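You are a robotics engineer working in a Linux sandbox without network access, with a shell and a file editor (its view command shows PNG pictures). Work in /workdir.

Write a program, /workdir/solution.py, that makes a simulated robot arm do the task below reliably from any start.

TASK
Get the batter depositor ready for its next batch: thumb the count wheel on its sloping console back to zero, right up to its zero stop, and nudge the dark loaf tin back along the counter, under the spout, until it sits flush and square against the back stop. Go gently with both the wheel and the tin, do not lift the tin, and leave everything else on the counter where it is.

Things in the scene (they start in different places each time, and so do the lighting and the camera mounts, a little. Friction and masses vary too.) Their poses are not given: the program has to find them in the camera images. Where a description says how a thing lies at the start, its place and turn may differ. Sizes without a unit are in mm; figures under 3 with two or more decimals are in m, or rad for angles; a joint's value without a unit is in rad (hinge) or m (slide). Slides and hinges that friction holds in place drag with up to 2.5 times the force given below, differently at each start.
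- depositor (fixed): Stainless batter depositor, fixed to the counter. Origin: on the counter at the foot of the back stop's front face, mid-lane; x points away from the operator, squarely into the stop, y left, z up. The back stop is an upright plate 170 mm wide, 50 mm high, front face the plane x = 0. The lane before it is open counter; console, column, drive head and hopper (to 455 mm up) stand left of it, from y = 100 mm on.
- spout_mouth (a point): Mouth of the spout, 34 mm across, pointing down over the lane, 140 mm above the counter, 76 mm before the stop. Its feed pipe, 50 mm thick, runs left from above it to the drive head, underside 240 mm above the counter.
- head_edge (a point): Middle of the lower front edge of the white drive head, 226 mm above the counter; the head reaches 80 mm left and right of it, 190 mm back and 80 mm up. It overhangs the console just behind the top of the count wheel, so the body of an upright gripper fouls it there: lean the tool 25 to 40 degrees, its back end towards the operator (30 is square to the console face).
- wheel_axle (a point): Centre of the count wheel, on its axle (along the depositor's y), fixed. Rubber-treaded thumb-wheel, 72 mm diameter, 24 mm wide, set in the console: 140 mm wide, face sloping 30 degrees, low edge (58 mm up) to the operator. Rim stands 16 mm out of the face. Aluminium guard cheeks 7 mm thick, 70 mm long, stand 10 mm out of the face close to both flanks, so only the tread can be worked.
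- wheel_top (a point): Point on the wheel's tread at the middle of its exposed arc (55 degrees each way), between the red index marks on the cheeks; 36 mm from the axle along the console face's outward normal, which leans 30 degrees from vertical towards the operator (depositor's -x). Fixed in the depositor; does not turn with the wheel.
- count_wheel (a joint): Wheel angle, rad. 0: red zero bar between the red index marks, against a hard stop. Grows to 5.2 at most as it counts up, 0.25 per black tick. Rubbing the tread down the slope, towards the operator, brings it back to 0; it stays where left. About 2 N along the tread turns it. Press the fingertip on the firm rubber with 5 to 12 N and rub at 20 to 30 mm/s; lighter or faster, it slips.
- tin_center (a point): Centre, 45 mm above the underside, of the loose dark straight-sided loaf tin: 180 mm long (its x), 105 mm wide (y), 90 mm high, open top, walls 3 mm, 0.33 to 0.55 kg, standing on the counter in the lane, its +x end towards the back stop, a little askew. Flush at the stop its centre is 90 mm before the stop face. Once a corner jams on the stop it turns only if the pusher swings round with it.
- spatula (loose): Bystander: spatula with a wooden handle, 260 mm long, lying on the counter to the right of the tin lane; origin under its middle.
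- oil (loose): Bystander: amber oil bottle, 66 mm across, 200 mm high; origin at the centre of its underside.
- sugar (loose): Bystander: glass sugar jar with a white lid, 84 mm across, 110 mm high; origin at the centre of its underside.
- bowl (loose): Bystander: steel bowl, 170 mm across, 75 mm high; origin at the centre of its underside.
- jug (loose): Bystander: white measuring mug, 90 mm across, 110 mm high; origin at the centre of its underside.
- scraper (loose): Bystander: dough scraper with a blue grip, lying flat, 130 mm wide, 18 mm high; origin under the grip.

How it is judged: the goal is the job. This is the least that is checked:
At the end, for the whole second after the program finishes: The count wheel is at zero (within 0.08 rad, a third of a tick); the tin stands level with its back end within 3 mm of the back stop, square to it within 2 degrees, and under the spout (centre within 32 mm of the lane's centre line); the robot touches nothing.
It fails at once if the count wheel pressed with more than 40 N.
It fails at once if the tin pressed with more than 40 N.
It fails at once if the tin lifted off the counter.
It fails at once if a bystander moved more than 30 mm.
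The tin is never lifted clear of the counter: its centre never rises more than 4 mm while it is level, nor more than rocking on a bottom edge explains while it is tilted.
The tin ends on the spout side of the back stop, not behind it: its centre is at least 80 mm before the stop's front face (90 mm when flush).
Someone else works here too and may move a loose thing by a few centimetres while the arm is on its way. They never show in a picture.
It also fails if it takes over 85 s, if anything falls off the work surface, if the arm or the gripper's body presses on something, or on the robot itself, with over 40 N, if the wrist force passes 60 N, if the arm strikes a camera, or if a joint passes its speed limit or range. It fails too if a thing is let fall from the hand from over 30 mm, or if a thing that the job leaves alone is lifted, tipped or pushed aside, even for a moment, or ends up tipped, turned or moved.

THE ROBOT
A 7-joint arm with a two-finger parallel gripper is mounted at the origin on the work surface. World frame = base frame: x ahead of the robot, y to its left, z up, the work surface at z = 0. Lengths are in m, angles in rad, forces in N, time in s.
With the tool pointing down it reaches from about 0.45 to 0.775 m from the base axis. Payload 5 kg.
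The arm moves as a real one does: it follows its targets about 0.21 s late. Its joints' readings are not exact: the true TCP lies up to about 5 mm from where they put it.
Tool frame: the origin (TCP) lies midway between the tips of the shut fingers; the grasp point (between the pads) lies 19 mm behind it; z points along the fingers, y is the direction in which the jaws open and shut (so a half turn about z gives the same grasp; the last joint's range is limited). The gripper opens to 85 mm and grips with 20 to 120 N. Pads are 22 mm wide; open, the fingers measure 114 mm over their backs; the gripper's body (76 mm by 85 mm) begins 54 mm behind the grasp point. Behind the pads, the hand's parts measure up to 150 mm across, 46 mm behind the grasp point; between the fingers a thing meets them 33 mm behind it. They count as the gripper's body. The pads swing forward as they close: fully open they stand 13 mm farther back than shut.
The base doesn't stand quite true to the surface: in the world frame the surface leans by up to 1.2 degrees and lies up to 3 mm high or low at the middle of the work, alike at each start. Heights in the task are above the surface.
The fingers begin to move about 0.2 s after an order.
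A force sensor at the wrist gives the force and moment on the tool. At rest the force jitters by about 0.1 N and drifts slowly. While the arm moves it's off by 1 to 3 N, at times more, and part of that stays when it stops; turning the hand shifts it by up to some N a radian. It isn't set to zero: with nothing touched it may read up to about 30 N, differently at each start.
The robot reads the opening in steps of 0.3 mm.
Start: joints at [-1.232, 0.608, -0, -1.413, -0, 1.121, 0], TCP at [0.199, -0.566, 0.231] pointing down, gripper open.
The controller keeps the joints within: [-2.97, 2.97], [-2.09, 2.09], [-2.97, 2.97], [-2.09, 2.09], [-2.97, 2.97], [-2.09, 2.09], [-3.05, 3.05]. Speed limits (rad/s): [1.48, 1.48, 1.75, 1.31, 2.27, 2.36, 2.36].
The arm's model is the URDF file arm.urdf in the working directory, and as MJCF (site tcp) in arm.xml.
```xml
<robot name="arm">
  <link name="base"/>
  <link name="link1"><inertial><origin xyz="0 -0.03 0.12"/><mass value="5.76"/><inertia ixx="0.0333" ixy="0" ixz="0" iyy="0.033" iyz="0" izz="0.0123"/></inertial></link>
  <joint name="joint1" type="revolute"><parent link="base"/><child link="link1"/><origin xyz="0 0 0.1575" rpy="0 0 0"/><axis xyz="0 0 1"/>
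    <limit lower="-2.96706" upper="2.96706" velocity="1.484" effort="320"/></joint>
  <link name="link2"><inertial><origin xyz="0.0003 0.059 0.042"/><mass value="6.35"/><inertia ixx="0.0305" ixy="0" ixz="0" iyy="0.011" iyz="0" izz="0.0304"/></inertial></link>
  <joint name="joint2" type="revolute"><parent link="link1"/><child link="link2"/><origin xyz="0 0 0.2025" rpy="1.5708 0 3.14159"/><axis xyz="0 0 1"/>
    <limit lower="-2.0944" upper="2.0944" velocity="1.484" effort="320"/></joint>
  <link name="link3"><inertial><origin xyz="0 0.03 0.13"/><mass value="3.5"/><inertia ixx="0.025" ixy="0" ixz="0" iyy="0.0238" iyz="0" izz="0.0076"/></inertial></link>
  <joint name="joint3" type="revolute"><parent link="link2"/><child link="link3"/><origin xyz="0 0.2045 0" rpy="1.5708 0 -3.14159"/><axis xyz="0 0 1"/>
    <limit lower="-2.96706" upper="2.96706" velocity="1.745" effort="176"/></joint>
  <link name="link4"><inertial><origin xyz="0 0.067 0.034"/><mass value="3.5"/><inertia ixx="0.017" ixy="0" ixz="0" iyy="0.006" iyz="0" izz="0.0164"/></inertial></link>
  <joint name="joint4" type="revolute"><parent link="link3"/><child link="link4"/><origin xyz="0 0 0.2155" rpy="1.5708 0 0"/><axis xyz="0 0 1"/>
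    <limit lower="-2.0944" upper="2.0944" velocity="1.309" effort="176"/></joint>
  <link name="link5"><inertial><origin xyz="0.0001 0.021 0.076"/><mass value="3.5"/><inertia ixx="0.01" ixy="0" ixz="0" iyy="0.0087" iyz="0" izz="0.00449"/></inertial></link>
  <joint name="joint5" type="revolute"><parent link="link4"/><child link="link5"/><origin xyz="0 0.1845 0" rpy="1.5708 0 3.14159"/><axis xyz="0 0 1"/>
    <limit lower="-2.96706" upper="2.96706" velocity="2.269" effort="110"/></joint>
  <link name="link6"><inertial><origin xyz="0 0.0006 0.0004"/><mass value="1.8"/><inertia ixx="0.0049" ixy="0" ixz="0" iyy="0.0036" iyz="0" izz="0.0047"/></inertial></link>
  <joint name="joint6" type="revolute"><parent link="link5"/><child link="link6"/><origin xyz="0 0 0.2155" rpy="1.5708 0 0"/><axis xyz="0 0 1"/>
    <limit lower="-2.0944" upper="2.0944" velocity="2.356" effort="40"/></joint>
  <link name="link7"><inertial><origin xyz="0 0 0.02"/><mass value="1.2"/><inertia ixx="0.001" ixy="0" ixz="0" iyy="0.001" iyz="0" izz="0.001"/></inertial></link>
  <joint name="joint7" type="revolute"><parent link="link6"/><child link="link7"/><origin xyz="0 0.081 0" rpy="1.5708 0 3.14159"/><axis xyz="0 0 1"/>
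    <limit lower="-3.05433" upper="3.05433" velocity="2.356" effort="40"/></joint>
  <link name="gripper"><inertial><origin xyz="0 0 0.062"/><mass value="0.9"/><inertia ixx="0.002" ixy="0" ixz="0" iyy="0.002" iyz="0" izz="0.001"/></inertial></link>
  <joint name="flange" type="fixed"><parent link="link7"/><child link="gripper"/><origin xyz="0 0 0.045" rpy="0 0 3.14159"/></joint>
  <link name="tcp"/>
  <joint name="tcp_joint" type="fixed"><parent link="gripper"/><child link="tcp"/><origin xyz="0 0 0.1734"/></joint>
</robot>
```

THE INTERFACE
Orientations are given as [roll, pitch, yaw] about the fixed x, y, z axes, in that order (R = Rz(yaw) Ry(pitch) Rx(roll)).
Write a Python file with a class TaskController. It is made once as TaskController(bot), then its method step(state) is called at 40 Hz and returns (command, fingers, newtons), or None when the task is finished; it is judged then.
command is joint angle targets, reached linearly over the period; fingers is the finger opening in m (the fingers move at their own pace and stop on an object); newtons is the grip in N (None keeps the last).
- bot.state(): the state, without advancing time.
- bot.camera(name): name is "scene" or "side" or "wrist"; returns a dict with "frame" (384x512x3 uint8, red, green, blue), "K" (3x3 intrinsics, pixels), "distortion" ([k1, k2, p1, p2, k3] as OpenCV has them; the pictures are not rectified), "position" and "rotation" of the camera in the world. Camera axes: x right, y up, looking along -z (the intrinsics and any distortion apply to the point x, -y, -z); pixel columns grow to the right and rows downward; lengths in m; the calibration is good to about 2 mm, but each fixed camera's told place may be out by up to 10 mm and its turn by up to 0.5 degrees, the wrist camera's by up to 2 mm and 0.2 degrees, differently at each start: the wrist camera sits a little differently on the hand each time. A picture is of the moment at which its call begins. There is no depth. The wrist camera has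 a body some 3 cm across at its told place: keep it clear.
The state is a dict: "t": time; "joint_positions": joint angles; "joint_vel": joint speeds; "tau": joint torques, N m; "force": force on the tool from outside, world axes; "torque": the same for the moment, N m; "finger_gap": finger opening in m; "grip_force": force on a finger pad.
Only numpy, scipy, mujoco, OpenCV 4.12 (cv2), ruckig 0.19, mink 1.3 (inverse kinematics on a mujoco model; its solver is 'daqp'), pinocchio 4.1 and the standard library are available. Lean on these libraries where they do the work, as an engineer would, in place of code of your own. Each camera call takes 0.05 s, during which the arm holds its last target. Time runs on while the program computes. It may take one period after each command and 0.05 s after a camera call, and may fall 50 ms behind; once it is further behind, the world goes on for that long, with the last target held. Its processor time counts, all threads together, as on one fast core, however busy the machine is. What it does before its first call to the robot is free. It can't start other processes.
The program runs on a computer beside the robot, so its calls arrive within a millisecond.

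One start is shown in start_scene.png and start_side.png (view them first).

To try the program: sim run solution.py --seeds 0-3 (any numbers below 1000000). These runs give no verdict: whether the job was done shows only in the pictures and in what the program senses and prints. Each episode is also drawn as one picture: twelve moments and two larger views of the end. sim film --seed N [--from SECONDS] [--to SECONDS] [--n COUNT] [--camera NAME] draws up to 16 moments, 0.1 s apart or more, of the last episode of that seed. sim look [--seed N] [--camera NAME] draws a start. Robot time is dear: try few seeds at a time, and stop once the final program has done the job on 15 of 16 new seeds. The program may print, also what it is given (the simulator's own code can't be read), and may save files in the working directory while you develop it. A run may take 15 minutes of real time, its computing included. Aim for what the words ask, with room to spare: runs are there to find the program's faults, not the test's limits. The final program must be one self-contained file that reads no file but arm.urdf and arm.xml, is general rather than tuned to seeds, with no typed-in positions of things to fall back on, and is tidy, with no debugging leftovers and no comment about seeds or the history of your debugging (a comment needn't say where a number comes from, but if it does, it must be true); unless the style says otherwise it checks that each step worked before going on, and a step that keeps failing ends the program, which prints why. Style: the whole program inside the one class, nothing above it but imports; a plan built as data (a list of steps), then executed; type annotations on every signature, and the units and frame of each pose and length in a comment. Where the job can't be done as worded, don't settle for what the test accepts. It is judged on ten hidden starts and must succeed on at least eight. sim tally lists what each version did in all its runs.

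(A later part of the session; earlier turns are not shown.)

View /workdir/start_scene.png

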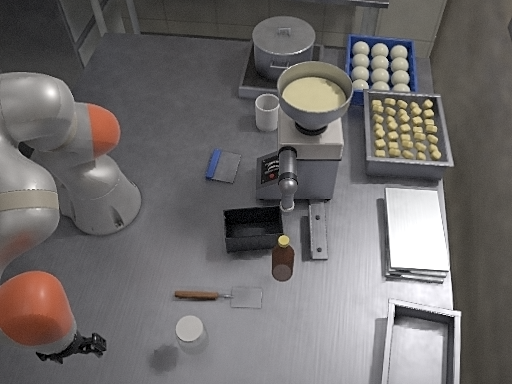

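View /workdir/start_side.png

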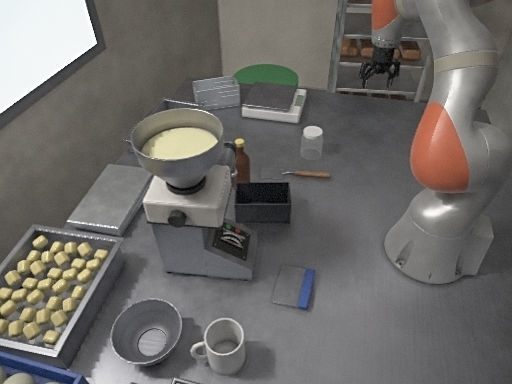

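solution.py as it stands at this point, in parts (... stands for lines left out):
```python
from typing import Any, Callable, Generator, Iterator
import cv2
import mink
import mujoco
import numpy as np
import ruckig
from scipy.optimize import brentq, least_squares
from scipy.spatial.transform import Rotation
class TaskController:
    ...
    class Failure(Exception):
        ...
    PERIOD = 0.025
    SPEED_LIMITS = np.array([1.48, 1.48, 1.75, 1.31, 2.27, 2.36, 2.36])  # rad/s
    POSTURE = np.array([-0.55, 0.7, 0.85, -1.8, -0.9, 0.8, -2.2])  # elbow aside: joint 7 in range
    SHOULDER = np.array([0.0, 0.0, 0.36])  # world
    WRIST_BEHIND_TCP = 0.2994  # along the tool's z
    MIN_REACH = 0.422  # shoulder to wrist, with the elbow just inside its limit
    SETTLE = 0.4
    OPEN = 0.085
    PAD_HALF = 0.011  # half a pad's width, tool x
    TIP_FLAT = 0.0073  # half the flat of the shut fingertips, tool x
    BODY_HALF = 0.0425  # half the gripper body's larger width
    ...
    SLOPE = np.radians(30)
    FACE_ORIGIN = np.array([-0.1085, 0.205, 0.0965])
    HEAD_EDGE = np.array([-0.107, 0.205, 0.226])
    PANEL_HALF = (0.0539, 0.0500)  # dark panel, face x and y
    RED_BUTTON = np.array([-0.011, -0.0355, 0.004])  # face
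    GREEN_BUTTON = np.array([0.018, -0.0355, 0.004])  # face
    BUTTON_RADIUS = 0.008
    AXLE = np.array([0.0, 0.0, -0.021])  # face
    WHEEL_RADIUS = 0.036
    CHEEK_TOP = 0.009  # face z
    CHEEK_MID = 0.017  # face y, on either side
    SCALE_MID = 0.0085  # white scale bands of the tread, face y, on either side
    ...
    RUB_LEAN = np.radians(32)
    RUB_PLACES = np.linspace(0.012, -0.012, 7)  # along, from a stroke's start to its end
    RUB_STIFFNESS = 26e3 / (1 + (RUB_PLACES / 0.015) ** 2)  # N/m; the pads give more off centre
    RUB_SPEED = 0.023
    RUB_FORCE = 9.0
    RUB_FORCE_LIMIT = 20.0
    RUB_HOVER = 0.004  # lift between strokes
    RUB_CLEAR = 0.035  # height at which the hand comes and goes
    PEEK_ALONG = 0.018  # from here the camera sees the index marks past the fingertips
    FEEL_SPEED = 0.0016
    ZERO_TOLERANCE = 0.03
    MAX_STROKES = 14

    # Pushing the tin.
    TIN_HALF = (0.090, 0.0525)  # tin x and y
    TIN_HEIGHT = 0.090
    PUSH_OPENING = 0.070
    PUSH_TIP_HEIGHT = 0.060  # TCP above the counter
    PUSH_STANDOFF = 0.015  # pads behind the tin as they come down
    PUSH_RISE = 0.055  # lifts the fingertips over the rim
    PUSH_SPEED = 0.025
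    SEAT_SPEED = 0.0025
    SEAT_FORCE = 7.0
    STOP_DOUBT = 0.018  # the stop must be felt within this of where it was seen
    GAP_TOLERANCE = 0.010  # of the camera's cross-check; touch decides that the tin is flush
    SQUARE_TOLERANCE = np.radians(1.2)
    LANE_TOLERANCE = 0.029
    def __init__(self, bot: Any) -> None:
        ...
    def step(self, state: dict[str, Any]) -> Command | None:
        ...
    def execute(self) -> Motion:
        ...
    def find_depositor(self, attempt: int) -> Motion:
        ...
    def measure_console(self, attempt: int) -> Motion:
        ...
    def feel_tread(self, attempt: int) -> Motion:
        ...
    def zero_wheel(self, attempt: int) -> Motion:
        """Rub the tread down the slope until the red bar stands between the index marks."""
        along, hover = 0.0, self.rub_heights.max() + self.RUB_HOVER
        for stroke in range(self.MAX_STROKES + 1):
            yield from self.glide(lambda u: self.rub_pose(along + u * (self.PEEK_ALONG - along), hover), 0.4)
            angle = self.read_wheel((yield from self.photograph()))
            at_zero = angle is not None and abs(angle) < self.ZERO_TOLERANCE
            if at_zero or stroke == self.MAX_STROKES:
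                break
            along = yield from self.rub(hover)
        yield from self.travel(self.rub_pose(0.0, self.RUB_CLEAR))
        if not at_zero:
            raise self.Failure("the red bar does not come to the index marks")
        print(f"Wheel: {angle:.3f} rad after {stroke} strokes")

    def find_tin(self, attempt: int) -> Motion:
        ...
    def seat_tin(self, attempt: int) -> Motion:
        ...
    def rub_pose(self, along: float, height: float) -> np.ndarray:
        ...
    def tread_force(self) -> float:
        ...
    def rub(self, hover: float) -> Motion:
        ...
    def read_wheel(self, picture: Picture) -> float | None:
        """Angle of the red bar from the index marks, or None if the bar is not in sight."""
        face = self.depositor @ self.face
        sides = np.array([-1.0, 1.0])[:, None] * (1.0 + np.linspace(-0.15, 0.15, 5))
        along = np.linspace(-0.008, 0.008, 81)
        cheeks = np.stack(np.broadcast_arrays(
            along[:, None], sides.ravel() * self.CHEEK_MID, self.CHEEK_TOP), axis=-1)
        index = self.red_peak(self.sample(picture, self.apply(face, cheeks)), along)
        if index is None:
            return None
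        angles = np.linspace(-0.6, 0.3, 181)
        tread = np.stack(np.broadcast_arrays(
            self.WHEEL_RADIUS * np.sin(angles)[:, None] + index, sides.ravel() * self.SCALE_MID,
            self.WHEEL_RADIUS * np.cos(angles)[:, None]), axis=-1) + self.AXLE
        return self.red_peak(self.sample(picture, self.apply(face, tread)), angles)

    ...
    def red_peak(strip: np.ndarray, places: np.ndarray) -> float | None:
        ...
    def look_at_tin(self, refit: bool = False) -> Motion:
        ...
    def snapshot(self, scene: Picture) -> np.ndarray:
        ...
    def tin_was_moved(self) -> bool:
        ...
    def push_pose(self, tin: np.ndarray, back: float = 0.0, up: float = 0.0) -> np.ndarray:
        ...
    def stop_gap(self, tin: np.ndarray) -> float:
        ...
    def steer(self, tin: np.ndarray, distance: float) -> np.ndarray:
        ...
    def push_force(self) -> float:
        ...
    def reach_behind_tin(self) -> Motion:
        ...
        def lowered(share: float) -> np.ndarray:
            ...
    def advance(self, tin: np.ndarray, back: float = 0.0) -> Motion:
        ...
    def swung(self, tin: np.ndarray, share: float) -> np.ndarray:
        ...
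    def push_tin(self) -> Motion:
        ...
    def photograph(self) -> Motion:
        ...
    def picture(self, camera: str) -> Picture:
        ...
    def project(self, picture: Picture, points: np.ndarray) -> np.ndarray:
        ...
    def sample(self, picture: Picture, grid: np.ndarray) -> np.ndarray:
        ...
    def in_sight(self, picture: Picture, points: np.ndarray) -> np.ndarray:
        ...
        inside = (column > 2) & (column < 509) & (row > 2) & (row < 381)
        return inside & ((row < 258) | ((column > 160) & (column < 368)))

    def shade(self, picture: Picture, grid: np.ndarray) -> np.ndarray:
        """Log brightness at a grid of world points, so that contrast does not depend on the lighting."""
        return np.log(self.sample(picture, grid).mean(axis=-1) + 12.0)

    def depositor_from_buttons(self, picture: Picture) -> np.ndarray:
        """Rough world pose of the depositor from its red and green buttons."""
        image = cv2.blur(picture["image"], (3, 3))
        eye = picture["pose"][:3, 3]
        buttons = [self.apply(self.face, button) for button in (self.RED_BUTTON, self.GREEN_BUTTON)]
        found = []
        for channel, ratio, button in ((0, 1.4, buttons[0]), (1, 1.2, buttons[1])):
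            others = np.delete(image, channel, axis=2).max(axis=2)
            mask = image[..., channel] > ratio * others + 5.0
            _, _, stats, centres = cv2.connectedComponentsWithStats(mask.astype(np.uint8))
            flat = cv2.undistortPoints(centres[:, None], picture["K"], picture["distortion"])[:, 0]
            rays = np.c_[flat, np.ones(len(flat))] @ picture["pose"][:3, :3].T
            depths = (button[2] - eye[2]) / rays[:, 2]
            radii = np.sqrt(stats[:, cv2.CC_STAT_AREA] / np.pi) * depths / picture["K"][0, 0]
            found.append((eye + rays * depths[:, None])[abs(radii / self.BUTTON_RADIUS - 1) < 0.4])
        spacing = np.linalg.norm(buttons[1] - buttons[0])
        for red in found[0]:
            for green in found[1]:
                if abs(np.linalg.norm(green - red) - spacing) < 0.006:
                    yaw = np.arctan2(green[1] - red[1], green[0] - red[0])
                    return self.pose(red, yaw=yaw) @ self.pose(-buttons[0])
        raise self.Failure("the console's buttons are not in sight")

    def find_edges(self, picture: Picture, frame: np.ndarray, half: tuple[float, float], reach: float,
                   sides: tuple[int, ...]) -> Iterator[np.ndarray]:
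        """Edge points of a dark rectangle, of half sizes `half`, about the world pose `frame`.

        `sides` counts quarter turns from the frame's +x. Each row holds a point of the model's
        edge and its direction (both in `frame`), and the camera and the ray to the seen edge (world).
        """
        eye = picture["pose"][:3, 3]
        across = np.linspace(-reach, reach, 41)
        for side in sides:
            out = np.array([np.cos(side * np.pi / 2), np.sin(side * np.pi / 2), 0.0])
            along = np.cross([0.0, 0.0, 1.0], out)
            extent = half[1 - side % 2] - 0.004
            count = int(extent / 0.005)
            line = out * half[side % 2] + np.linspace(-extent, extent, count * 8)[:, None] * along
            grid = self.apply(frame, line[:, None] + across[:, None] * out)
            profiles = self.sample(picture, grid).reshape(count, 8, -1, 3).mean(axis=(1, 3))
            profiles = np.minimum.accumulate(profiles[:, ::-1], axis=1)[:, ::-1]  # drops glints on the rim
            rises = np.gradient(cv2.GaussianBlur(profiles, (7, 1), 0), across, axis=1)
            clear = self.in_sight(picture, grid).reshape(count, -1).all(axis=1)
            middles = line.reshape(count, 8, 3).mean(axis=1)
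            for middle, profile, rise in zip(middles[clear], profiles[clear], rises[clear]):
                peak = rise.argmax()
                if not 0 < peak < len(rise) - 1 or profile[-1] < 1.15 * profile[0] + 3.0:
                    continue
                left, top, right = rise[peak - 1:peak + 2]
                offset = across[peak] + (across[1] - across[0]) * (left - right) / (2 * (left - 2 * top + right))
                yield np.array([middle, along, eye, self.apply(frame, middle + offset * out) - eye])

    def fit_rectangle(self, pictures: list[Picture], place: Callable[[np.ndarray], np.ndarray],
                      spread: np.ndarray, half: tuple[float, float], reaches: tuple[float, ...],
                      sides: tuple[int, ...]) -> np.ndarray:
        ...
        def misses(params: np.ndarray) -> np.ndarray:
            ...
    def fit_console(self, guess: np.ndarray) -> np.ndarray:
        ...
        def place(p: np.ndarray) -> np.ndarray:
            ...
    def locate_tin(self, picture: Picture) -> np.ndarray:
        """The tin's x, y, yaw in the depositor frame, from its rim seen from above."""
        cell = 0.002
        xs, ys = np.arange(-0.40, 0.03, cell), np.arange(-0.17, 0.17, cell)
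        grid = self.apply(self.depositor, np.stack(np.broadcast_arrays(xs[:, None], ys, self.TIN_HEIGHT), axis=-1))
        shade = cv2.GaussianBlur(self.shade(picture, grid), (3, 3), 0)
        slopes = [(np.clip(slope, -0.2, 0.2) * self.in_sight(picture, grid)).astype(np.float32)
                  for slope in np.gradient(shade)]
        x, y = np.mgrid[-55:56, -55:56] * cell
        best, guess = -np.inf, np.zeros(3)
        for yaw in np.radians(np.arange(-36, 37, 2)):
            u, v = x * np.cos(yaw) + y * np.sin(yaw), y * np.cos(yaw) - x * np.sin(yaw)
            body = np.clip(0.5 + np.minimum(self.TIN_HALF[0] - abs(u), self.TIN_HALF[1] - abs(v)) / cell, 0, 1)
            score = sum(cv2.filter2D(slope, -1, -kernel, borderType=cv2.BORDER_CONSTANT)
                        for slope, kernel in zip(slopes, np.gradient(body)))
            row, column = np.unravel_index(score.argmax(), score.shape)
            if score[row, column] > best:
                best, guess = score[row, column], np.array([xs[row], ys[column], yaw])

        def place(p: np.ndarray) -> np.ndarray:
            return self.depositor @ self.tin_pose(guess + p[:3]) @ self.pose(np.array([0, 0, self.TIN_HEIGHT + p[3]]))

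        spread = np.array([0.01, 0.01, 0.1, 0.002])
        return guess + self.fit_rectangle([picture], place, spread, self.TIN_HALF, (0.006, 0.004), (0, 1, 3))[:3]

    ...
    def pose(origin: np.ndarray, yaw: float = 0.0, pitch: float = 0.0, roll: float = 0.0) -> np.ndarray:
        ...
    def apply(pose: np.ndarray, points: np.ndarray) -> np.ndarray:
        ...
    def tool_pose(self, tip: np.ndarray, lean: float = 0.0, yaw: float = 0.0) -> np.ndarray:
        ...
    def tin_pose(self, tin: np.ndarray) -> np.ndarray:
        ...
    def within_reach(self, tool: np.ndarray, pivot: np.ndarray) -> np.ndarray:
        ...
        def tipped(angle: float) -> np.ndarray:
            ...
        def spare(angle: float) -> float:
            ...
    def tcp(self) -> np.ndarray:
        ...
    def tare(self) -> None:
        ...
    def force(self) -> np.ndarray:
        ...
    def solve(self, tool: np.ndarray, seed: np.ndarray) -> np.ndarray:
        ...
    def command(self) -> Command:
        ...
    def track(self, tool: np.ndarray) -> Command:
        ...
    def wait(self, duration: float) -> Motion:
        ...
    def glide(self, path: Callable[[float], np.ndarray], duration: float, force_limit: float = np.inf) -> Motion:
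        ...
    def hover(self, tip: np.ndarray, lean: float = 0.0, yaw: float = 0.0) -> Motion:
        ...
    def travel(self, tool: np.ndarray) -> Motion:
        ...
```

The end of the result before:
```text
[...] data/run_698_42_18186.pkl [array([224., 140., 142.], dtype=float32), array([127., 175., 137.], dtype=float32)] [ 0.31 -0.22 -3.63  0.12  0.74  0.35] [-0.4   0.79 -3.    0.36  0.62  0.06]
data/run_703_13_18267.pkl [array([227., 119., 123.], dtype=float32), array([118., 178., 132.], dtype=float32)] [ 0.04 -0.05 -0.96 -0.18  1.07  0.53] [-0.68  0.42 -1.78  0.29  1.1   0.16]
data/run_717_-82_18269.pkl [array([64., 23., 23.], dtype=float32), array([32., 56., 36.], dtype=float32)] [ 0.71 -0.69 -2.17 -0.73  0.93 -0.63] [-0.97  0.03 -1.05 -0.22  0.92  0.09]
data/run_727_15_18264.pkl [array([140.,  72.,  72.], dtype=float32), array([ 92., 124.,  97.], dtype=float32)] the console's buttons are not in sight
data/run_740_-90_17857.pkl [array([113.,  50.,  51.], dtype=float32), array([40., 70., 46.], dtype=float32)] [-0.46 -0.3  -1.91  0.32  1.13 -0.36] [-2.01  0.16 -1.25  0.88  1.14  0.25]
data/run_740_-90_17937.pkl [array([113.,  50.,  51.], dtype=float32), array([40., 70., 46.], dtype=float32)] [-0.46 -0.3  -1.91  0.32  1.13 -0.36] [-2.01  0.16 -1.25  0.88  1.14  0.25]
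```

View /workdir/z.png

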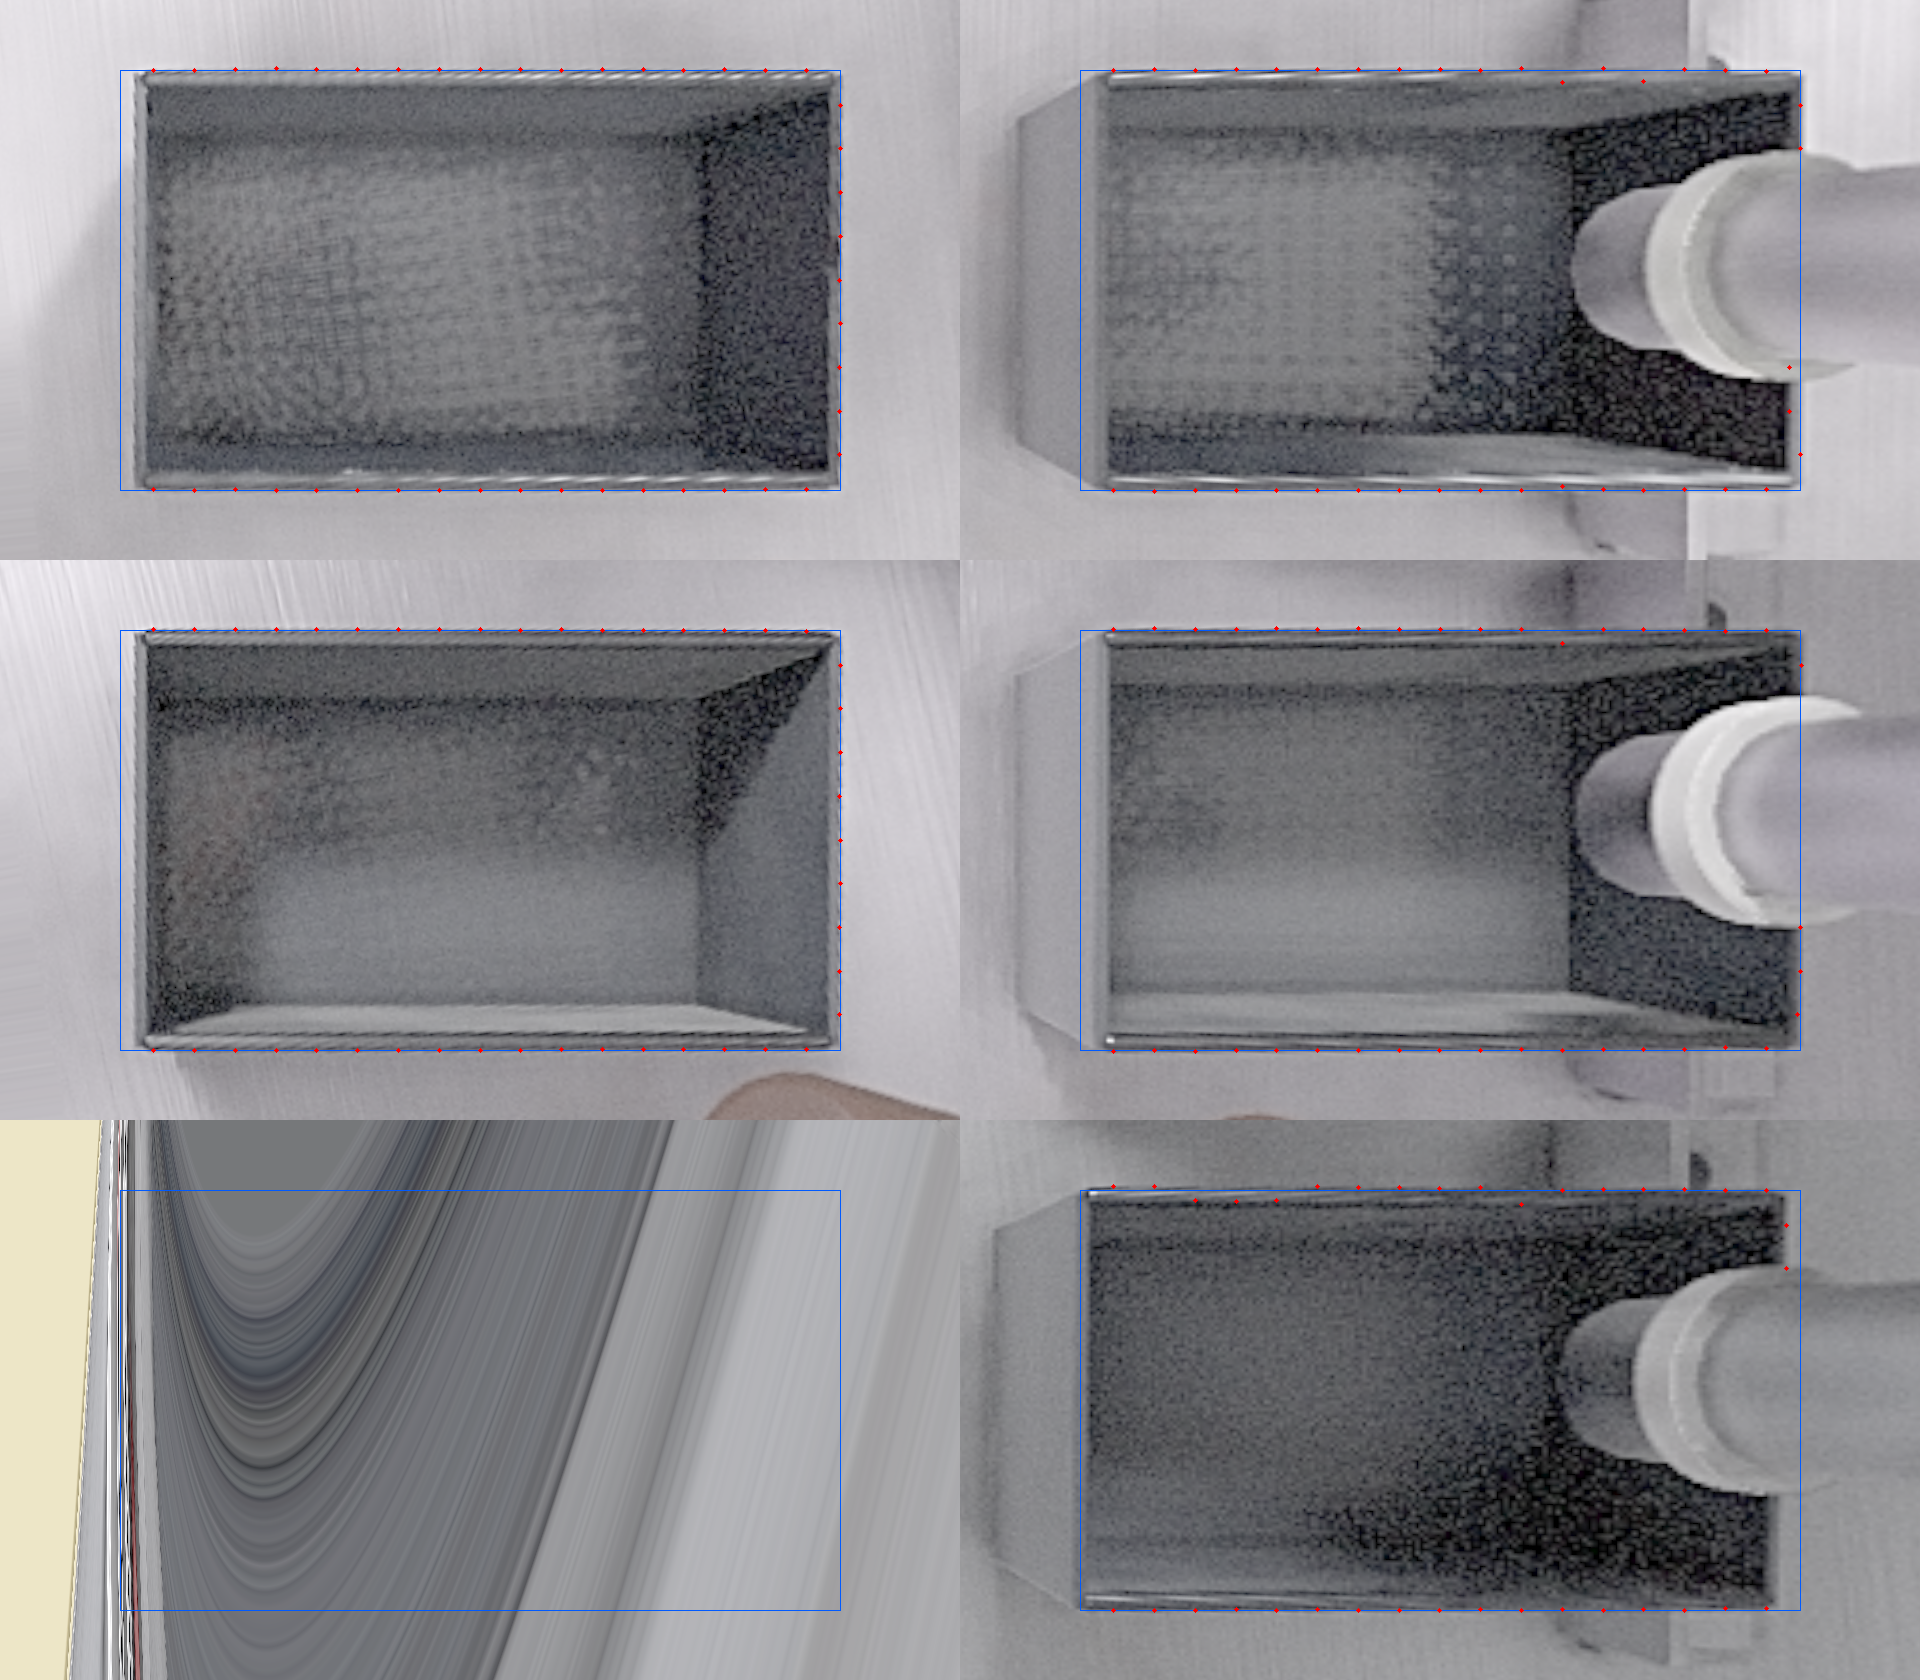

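```bash
cd /workdir; python - <<'E'
s=open('solution.py').read()
def between(a,b,new):
    global s
    i=s.index(a);j=s.index(b,i);s=s[:i]+new+s[j:]
between("    def depositor_from_buttons","    def find_edges",'''    def find_buttons(self, picture: Picture, channel: int, height: float) -> Iterator[np.ndarray]:
        """World places, at world z `height`, of button-sized spots in which one colour channel stands out."""
        image = cv2.blur(picture["image"], (3, 3))
        grey = np.median(image[::4, ::4], axis=(0, 1))
        image *= grey.mean() / grey
        eye = picture["pose"][:3, 3]
        others = np.delete(image, channel, axis=2).max(axis=2)
        for ratio in (1.3, 1.15, 1.06):  # glare washes the colours out
            mask = image[..., channel] > ratio * others + 4.0
            _, _, stats, centres = cv2.connectedComponentsWithStats(mask.astype(np.uint8))
            flat = cv2.undistortPoints(centres[:, None], picture["K"], picture["distortion"])[:, 0]
            rays = np.c_[flat, np.ones(len(flat))] @ picture["pose"][:3, :3].T
            depths = (height - eye[2]) / rays[:, 2]
            radii = np.sqrt(stats[:, cv2.CC_STAT_AREA] / np.pi) * depths / picture["K"][0, 0]
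            yield from (eye + rays * depths[:, None])[abs(radii / self.BUTTON_RADIUS - 1) < 0.3]

    def depositor_from_buttons(self, picture: Picture) -> np.ndarray:
        """Rough world pose of the depositor from its red and green buttons."""
        model_red, model_green = self.apply(self.face, np.array([self.RED_BUTTON, self.GREEN_BUTTON]))  # depositor
        greens = list(self.find_buttons(picture, 1, model_green[2]))
        for red in self.find_buttons(picture, 0, model_red[2]):
            for green in greens:
                if abs(np.linalg.norm(green - red) - np.linalg.norm(model_green - model_red)) < 0.005:
                    yaw = np.arctan2(green[1] - red[1], green[0] - red[0])
                    return self.pose(red, yaw) @ self.pose(-model_red)
        raise self.Failure("the console's buttons are not in sight")

''')
s=s.replace("(0.006, 0.004), (0, 1, 3))[:3]","(0.006, 0.005, 0.004), (0, 1, 3))[:3]")
s=s.replace("""        if index is None:
            return None
""","""        if index is None:  # marks lost in glare: trust the console's measured pose
            index = 0.0
""")
s=s.replace("""        along, hover = 0.0, self.rub_heights.max() + self.RUB_HOVER
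""","""        along, hover = 0.0, self.rub_heights.max() + self.RUB_HOVER
        angle = None
""").replace("""            angle = self.read_wheel((yield from self.photograph()))
            at_zero = angle is not None and abs(angle) < self.ZERO_TOLERANCE
""","""            before, angle = angle, self.read_wheel((yield from self.photograph()))
            on_stop = None not in (before, angle) and abs(angle - before) < 0.01
            at_zero = angle is not None and abs(angle) < self.ZERO_TOLERANCE * (3 if on_stop else 1)
""").replace("ZERO_TOLERANCE = 0.03","ZERO_TOLERANCE = 0.02  # tripled once a further stroke no longer turns the wheel")
open('solution.py','w').write(s)
E
python -m dev.bt; python -m dev.sm data/run_717* data/run_727* data/run_703* data/run_694*
```

View /workdir/z.png

```text
data/run_694_-61_18263.pkl [array([184.,  95.,  95.], dtype=float32), array([ 96., 148., 106.], dtype=float32)] [ 0.34 -0.36 -2.93 -0.51  0.8  -0.06] [-0.65  0.34 -1.82  0.17  0.86  0.09]
data/run_698_42_18186.pkl [array([224., 140., 142.], dtype=float32), array([127., 175., 137.], dtype=float32)] [ 0.28  0.01 -3.61  0.01  0.74  0.18] [-0.41  0.78 -2.99  0.35  0.61  0.06]
data/run_703_13_18267.pkl [array([227., 119., 123.], dtype=float32), array([118., 178., 132.], dtype=float32)] [-0.05 -0.16 -0.9  -0.16  1.07  0.57] [-0.68  0.42 -1.77  0.29  1.11  0.15]
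data/run_717_-82_18269.pkl [array([64., 23., 23.], dtype=float32), array([32., 56., 36.], dtype=float32)] [ 0.55 -0.74 -2.07 -0.82  0.93 -0.78] [-0.97  0.02 -1.04 -0.22  0.92  0.09]
data/run_727_15_18264.pkl [array([140.,  72.,  72.], dtype=float32), array([ 92., 124.,  97.], dtype=float32)] [-0.36 -1.05 -1.39 -0.41  1.23  0.1 ] [-0.98  0.04 -2.59  0.4   1.32  0.44]
data/run_740_-90_17857.pkl [array([113.,  50.,  51.], dtype=float32), array([40., 70., 46.], dtype=float32)] [-0.24 -0.43 -2.05  0.21  1.14 -0.55] [-2.01  0.16 -1.26  0.89  1.15  0.26]
data/run_740_-90_17937.pkl [array([113.,  50.,  51.], dtype=float32), array([40., 70., 46.], dtype=float32)] [-0.24 -0.43 -2.05  0.21  1.14 -0.55] [-2.01  0.16 -1.26  0.89  1.15  0.26]
data/run_717_-82_18269.pkl rubN [ 6.2  7.5  8.9 11. ] feel 10.5 -2.1 seat [-9.3 -0.7  6.7] x 5.2 cop 20.0 chg since t0 0.0
data/run_727_15_18264.pkl rubN [ 6.5  7.1  8.9 12.1] feel 9.7 -0.2 seat [-9.4 -1.2  5.6] x 6.3 cop 2.0 chg since t0 0.0
data/run_703_13_18267.pkl rubN [ 7.1  8.3  9.  11.1] feel 9.4 0.1 seat [-8.8 -0.7  6.1] x 4.5 cop 14.0 chg since t0 0.0
data/run_694_-61_18263.pkl rubN [ 6.   7.5  9.1 11.6] feel 10.2 -2.5 seat [-9.4 -0.5  6.6] x 5.1 cop 15.0 chg since t0 0.0
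```

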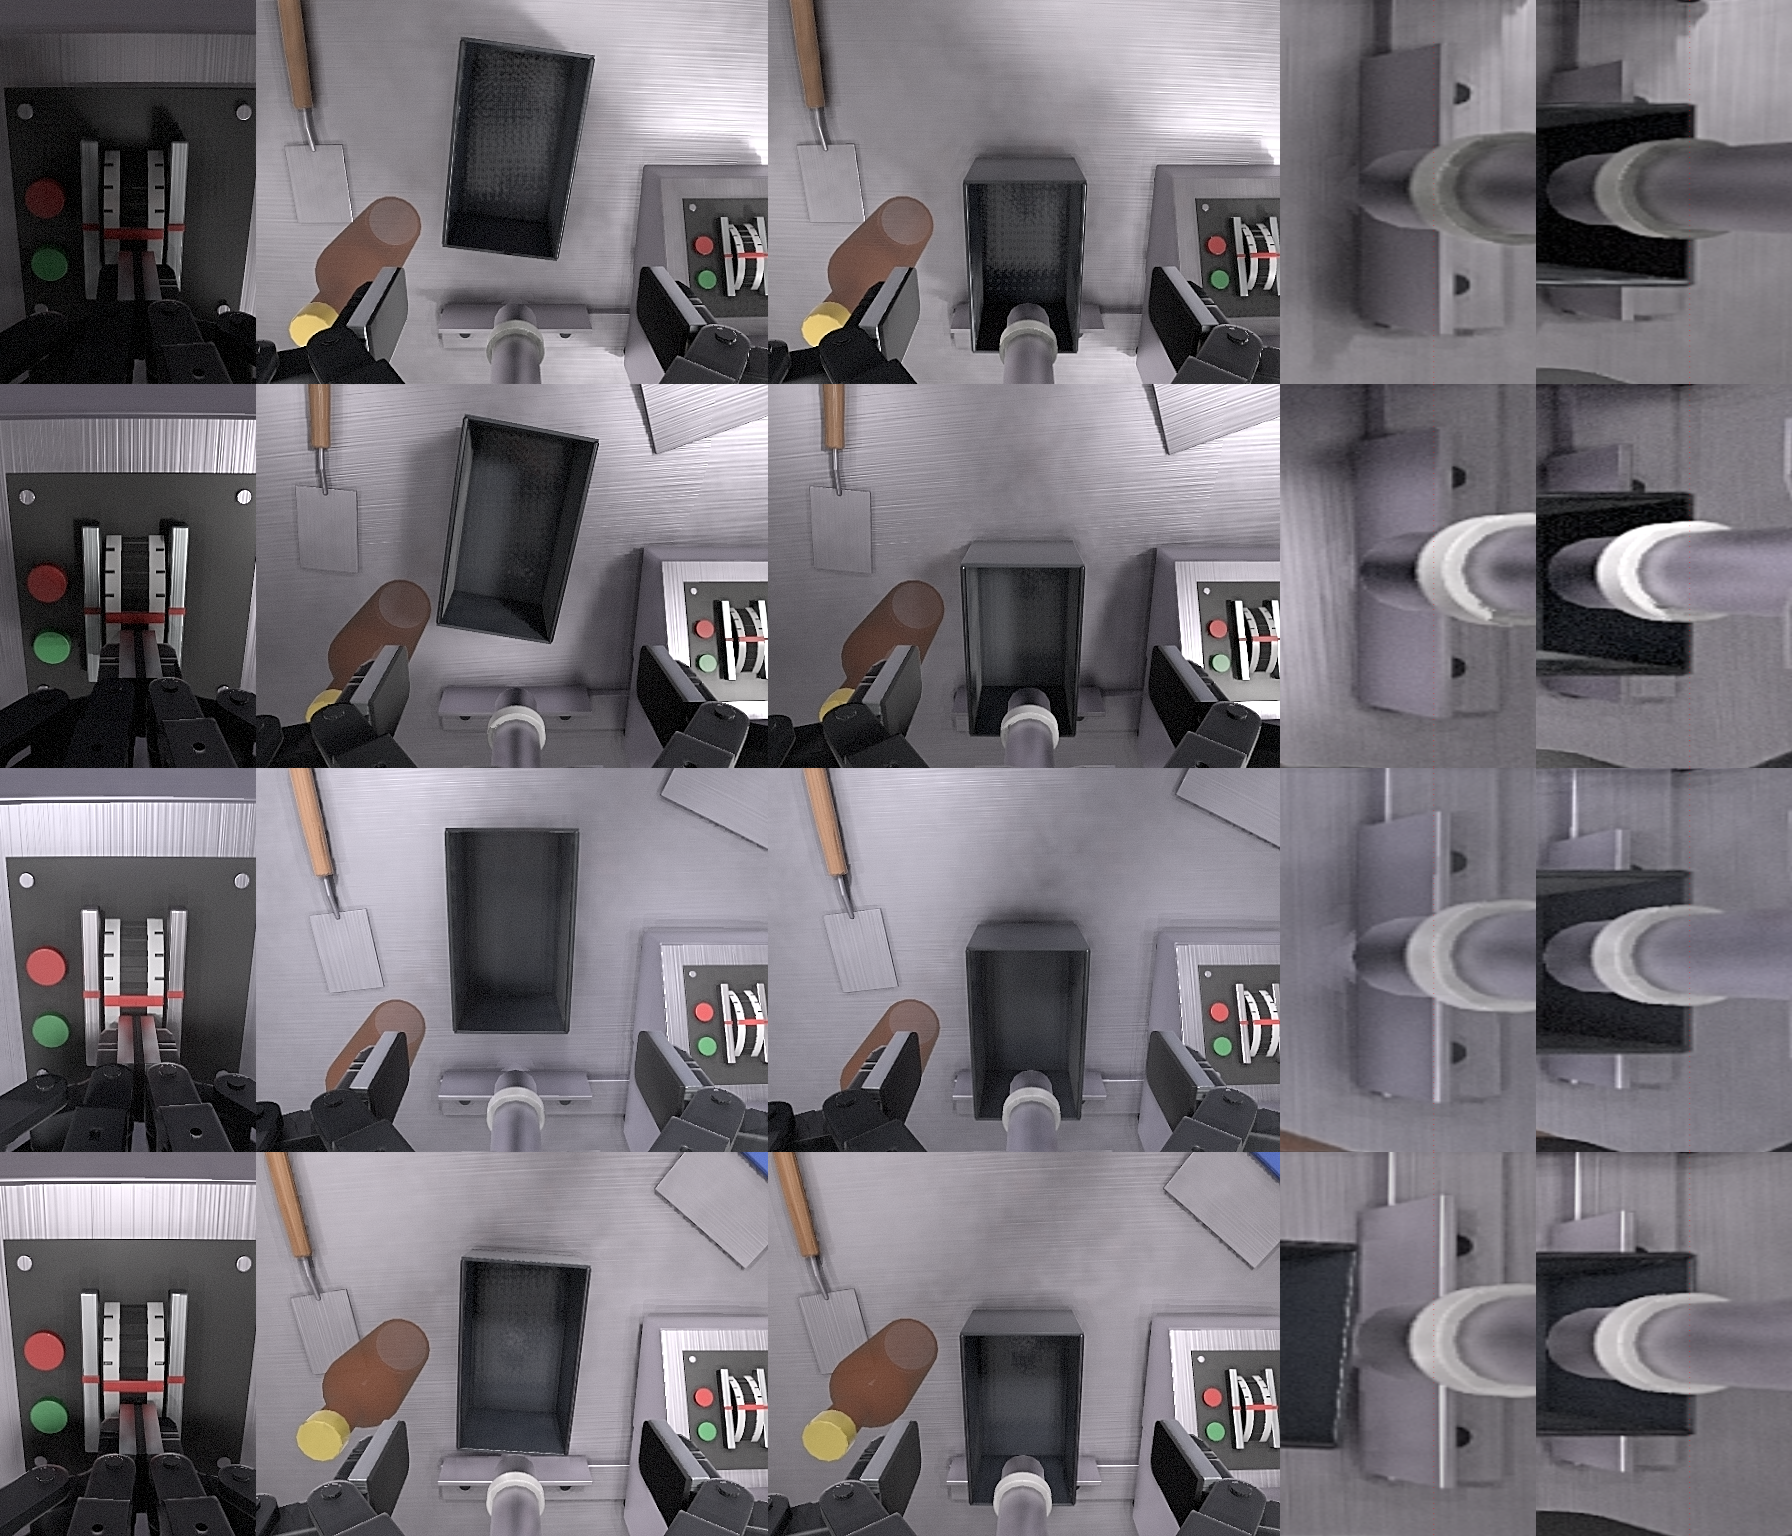

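```bash
cd /workdir; cat > dev/rec_tail.py <<'E'

B2=TaskController
class TaskController(B2):
    def __init__(s,bot):
        super().__init__(bot); s.plan=s.plan[:2]+[s.plan[4],('disturb',s.disturb,1),s.plan[5]];s.weak=False
    def disturb(s,a):
        t=s.tin.copy();yield from s.reach_behind_tin()
        yield from s.glide(lambda u:s.push_pose(t,.015-.039*u),2.5)
        yield from s.glide(lambda u:s.push_pose(t,-.024+.015*u),.6)
        yield from s.glide(lambda u:s.push_pose(t,-.009,.06*u),.8)
        yield from s.hover(np.array([-.19,0,.275]));s.weak=True
    def steer(s,tin,d):
        if s.weak and abs(tin[2])<np.radians(5) and abs(tin[2])>.01: return tin+d*np.array([np.cos(tin[2]),np.sin(tin[2]),0])
        return super().steer(tin,d)
E
cat solution.py dev/log_tail.py dev/rec_tail.py > dev/rec.py; sim run dev/rec.py --seeds 3
cat > dev/pp.py <<'E'
from dev.an import *
r,s=load(sys.argv[1])
L=[l for l in r['L'] if 'push_tin' in l['ph']];t=np.array([l['t'] for l in L])
a=plot([('push F',[l['F'] for l in L]),('M',[l['M']-L[0]['M'] for l in L]),('x',[[l[k][0,3]*1e3 for k in 'TC'] for l in L]),('yaw',[np.degrees(np.arctan2(-l['T'][0,1],l['T'][1,1])) for l in L])],t)
cv2.imwrite('z.png',a)
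for l in r['L'][:110:8]: print(round(l['t'],1),(r['D']@l['T'])[:3,3].round(3),(r['D']@l['T'])[:3,2].round(2))
E
python -m dev.pp $(ls -t data/run*|head -1)
```

View /workdir/z.png

```text
seed 3: ran (41.17 s, 0.47 s of it while the program computed)
  peaks (forces smoothed over 0.04 s; joint_speed as a share of its limit): {'wrist_N': 10.97, 'joint_speed': 0.65}
  printed:
    t=8.2 tin [-197.89   -0.62   -7.55]
    moved False 0.0 0.002 0.44
    moved False 0.0 0.001 0.43
    moved True 0.054 0.076 1.83
    seat the tin, attempt 1: the tin has been moved
    t=20.7 tin [-178.29   -3.27   -7.43]
    moved False 0.0 0.002 0.49
    moved False 0.0 0.005 0.54
    t=39.6 tin [-9.214e+01 -1.260e+01  6.000e-02]
    Tin: felt against the stop; seen with gap 2.1 mm, off centre -12.6 mm, skew 0.06 deg
    Done: the wheel is at zero and the tin is against the stop.
    data/run_717_-82_18428.pkl [ 0.7169 -0.0825  0.0023] [ 0.26 -0.91  1.03]
seed 3 drawn, picture: /workdir/pics/film_16_3.png
1 run
0.1 [ 0.199 -0.566  0.231] [ 0. -0. -1.]
0.2 [ 0.2   -0.566  0.231] [ 0.  0. -1.]
0.5 [ 0.212 -0.557  0.229] [ 0.    0.01 -1.  ]
0.7 [ 0.256 -0.525  0.224] [ 0.01  0.03 -1.  ]
0.8 [ 0.323 -0.463  0.22 ] [ 0.01  0.07 -1.  ]
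1.1 [ 0.387 -0.383  0.222] [ 0.   0.1 -1. ]
1.2 [ 0.437 -0.295  0.23 ] [-0.    0.11 -0.99]
1.4 [ 0.47  -0.204  0.244] [ 0.   0.1 -1. ]
1.6 [ 0.486 -0.113  0.262] [ 0.02  0.08 -1.  ]
1.9 [ 0.488 -0.025  0.283] [ 0.06  0.06 -1.  ]
2.0 [0.476 0.054 0.306] [ 0.12  0.05 -0.99]
2.2 [0.461 0.106 0.322] [ 0.16  0.05 -0.99]
2.5 [0.454 0.125 0.328] [ 0.19  0.05 -0.98]
2.6 [0.452 0.129 0.33 ] [ 0.19  0.05 -0.98]
```

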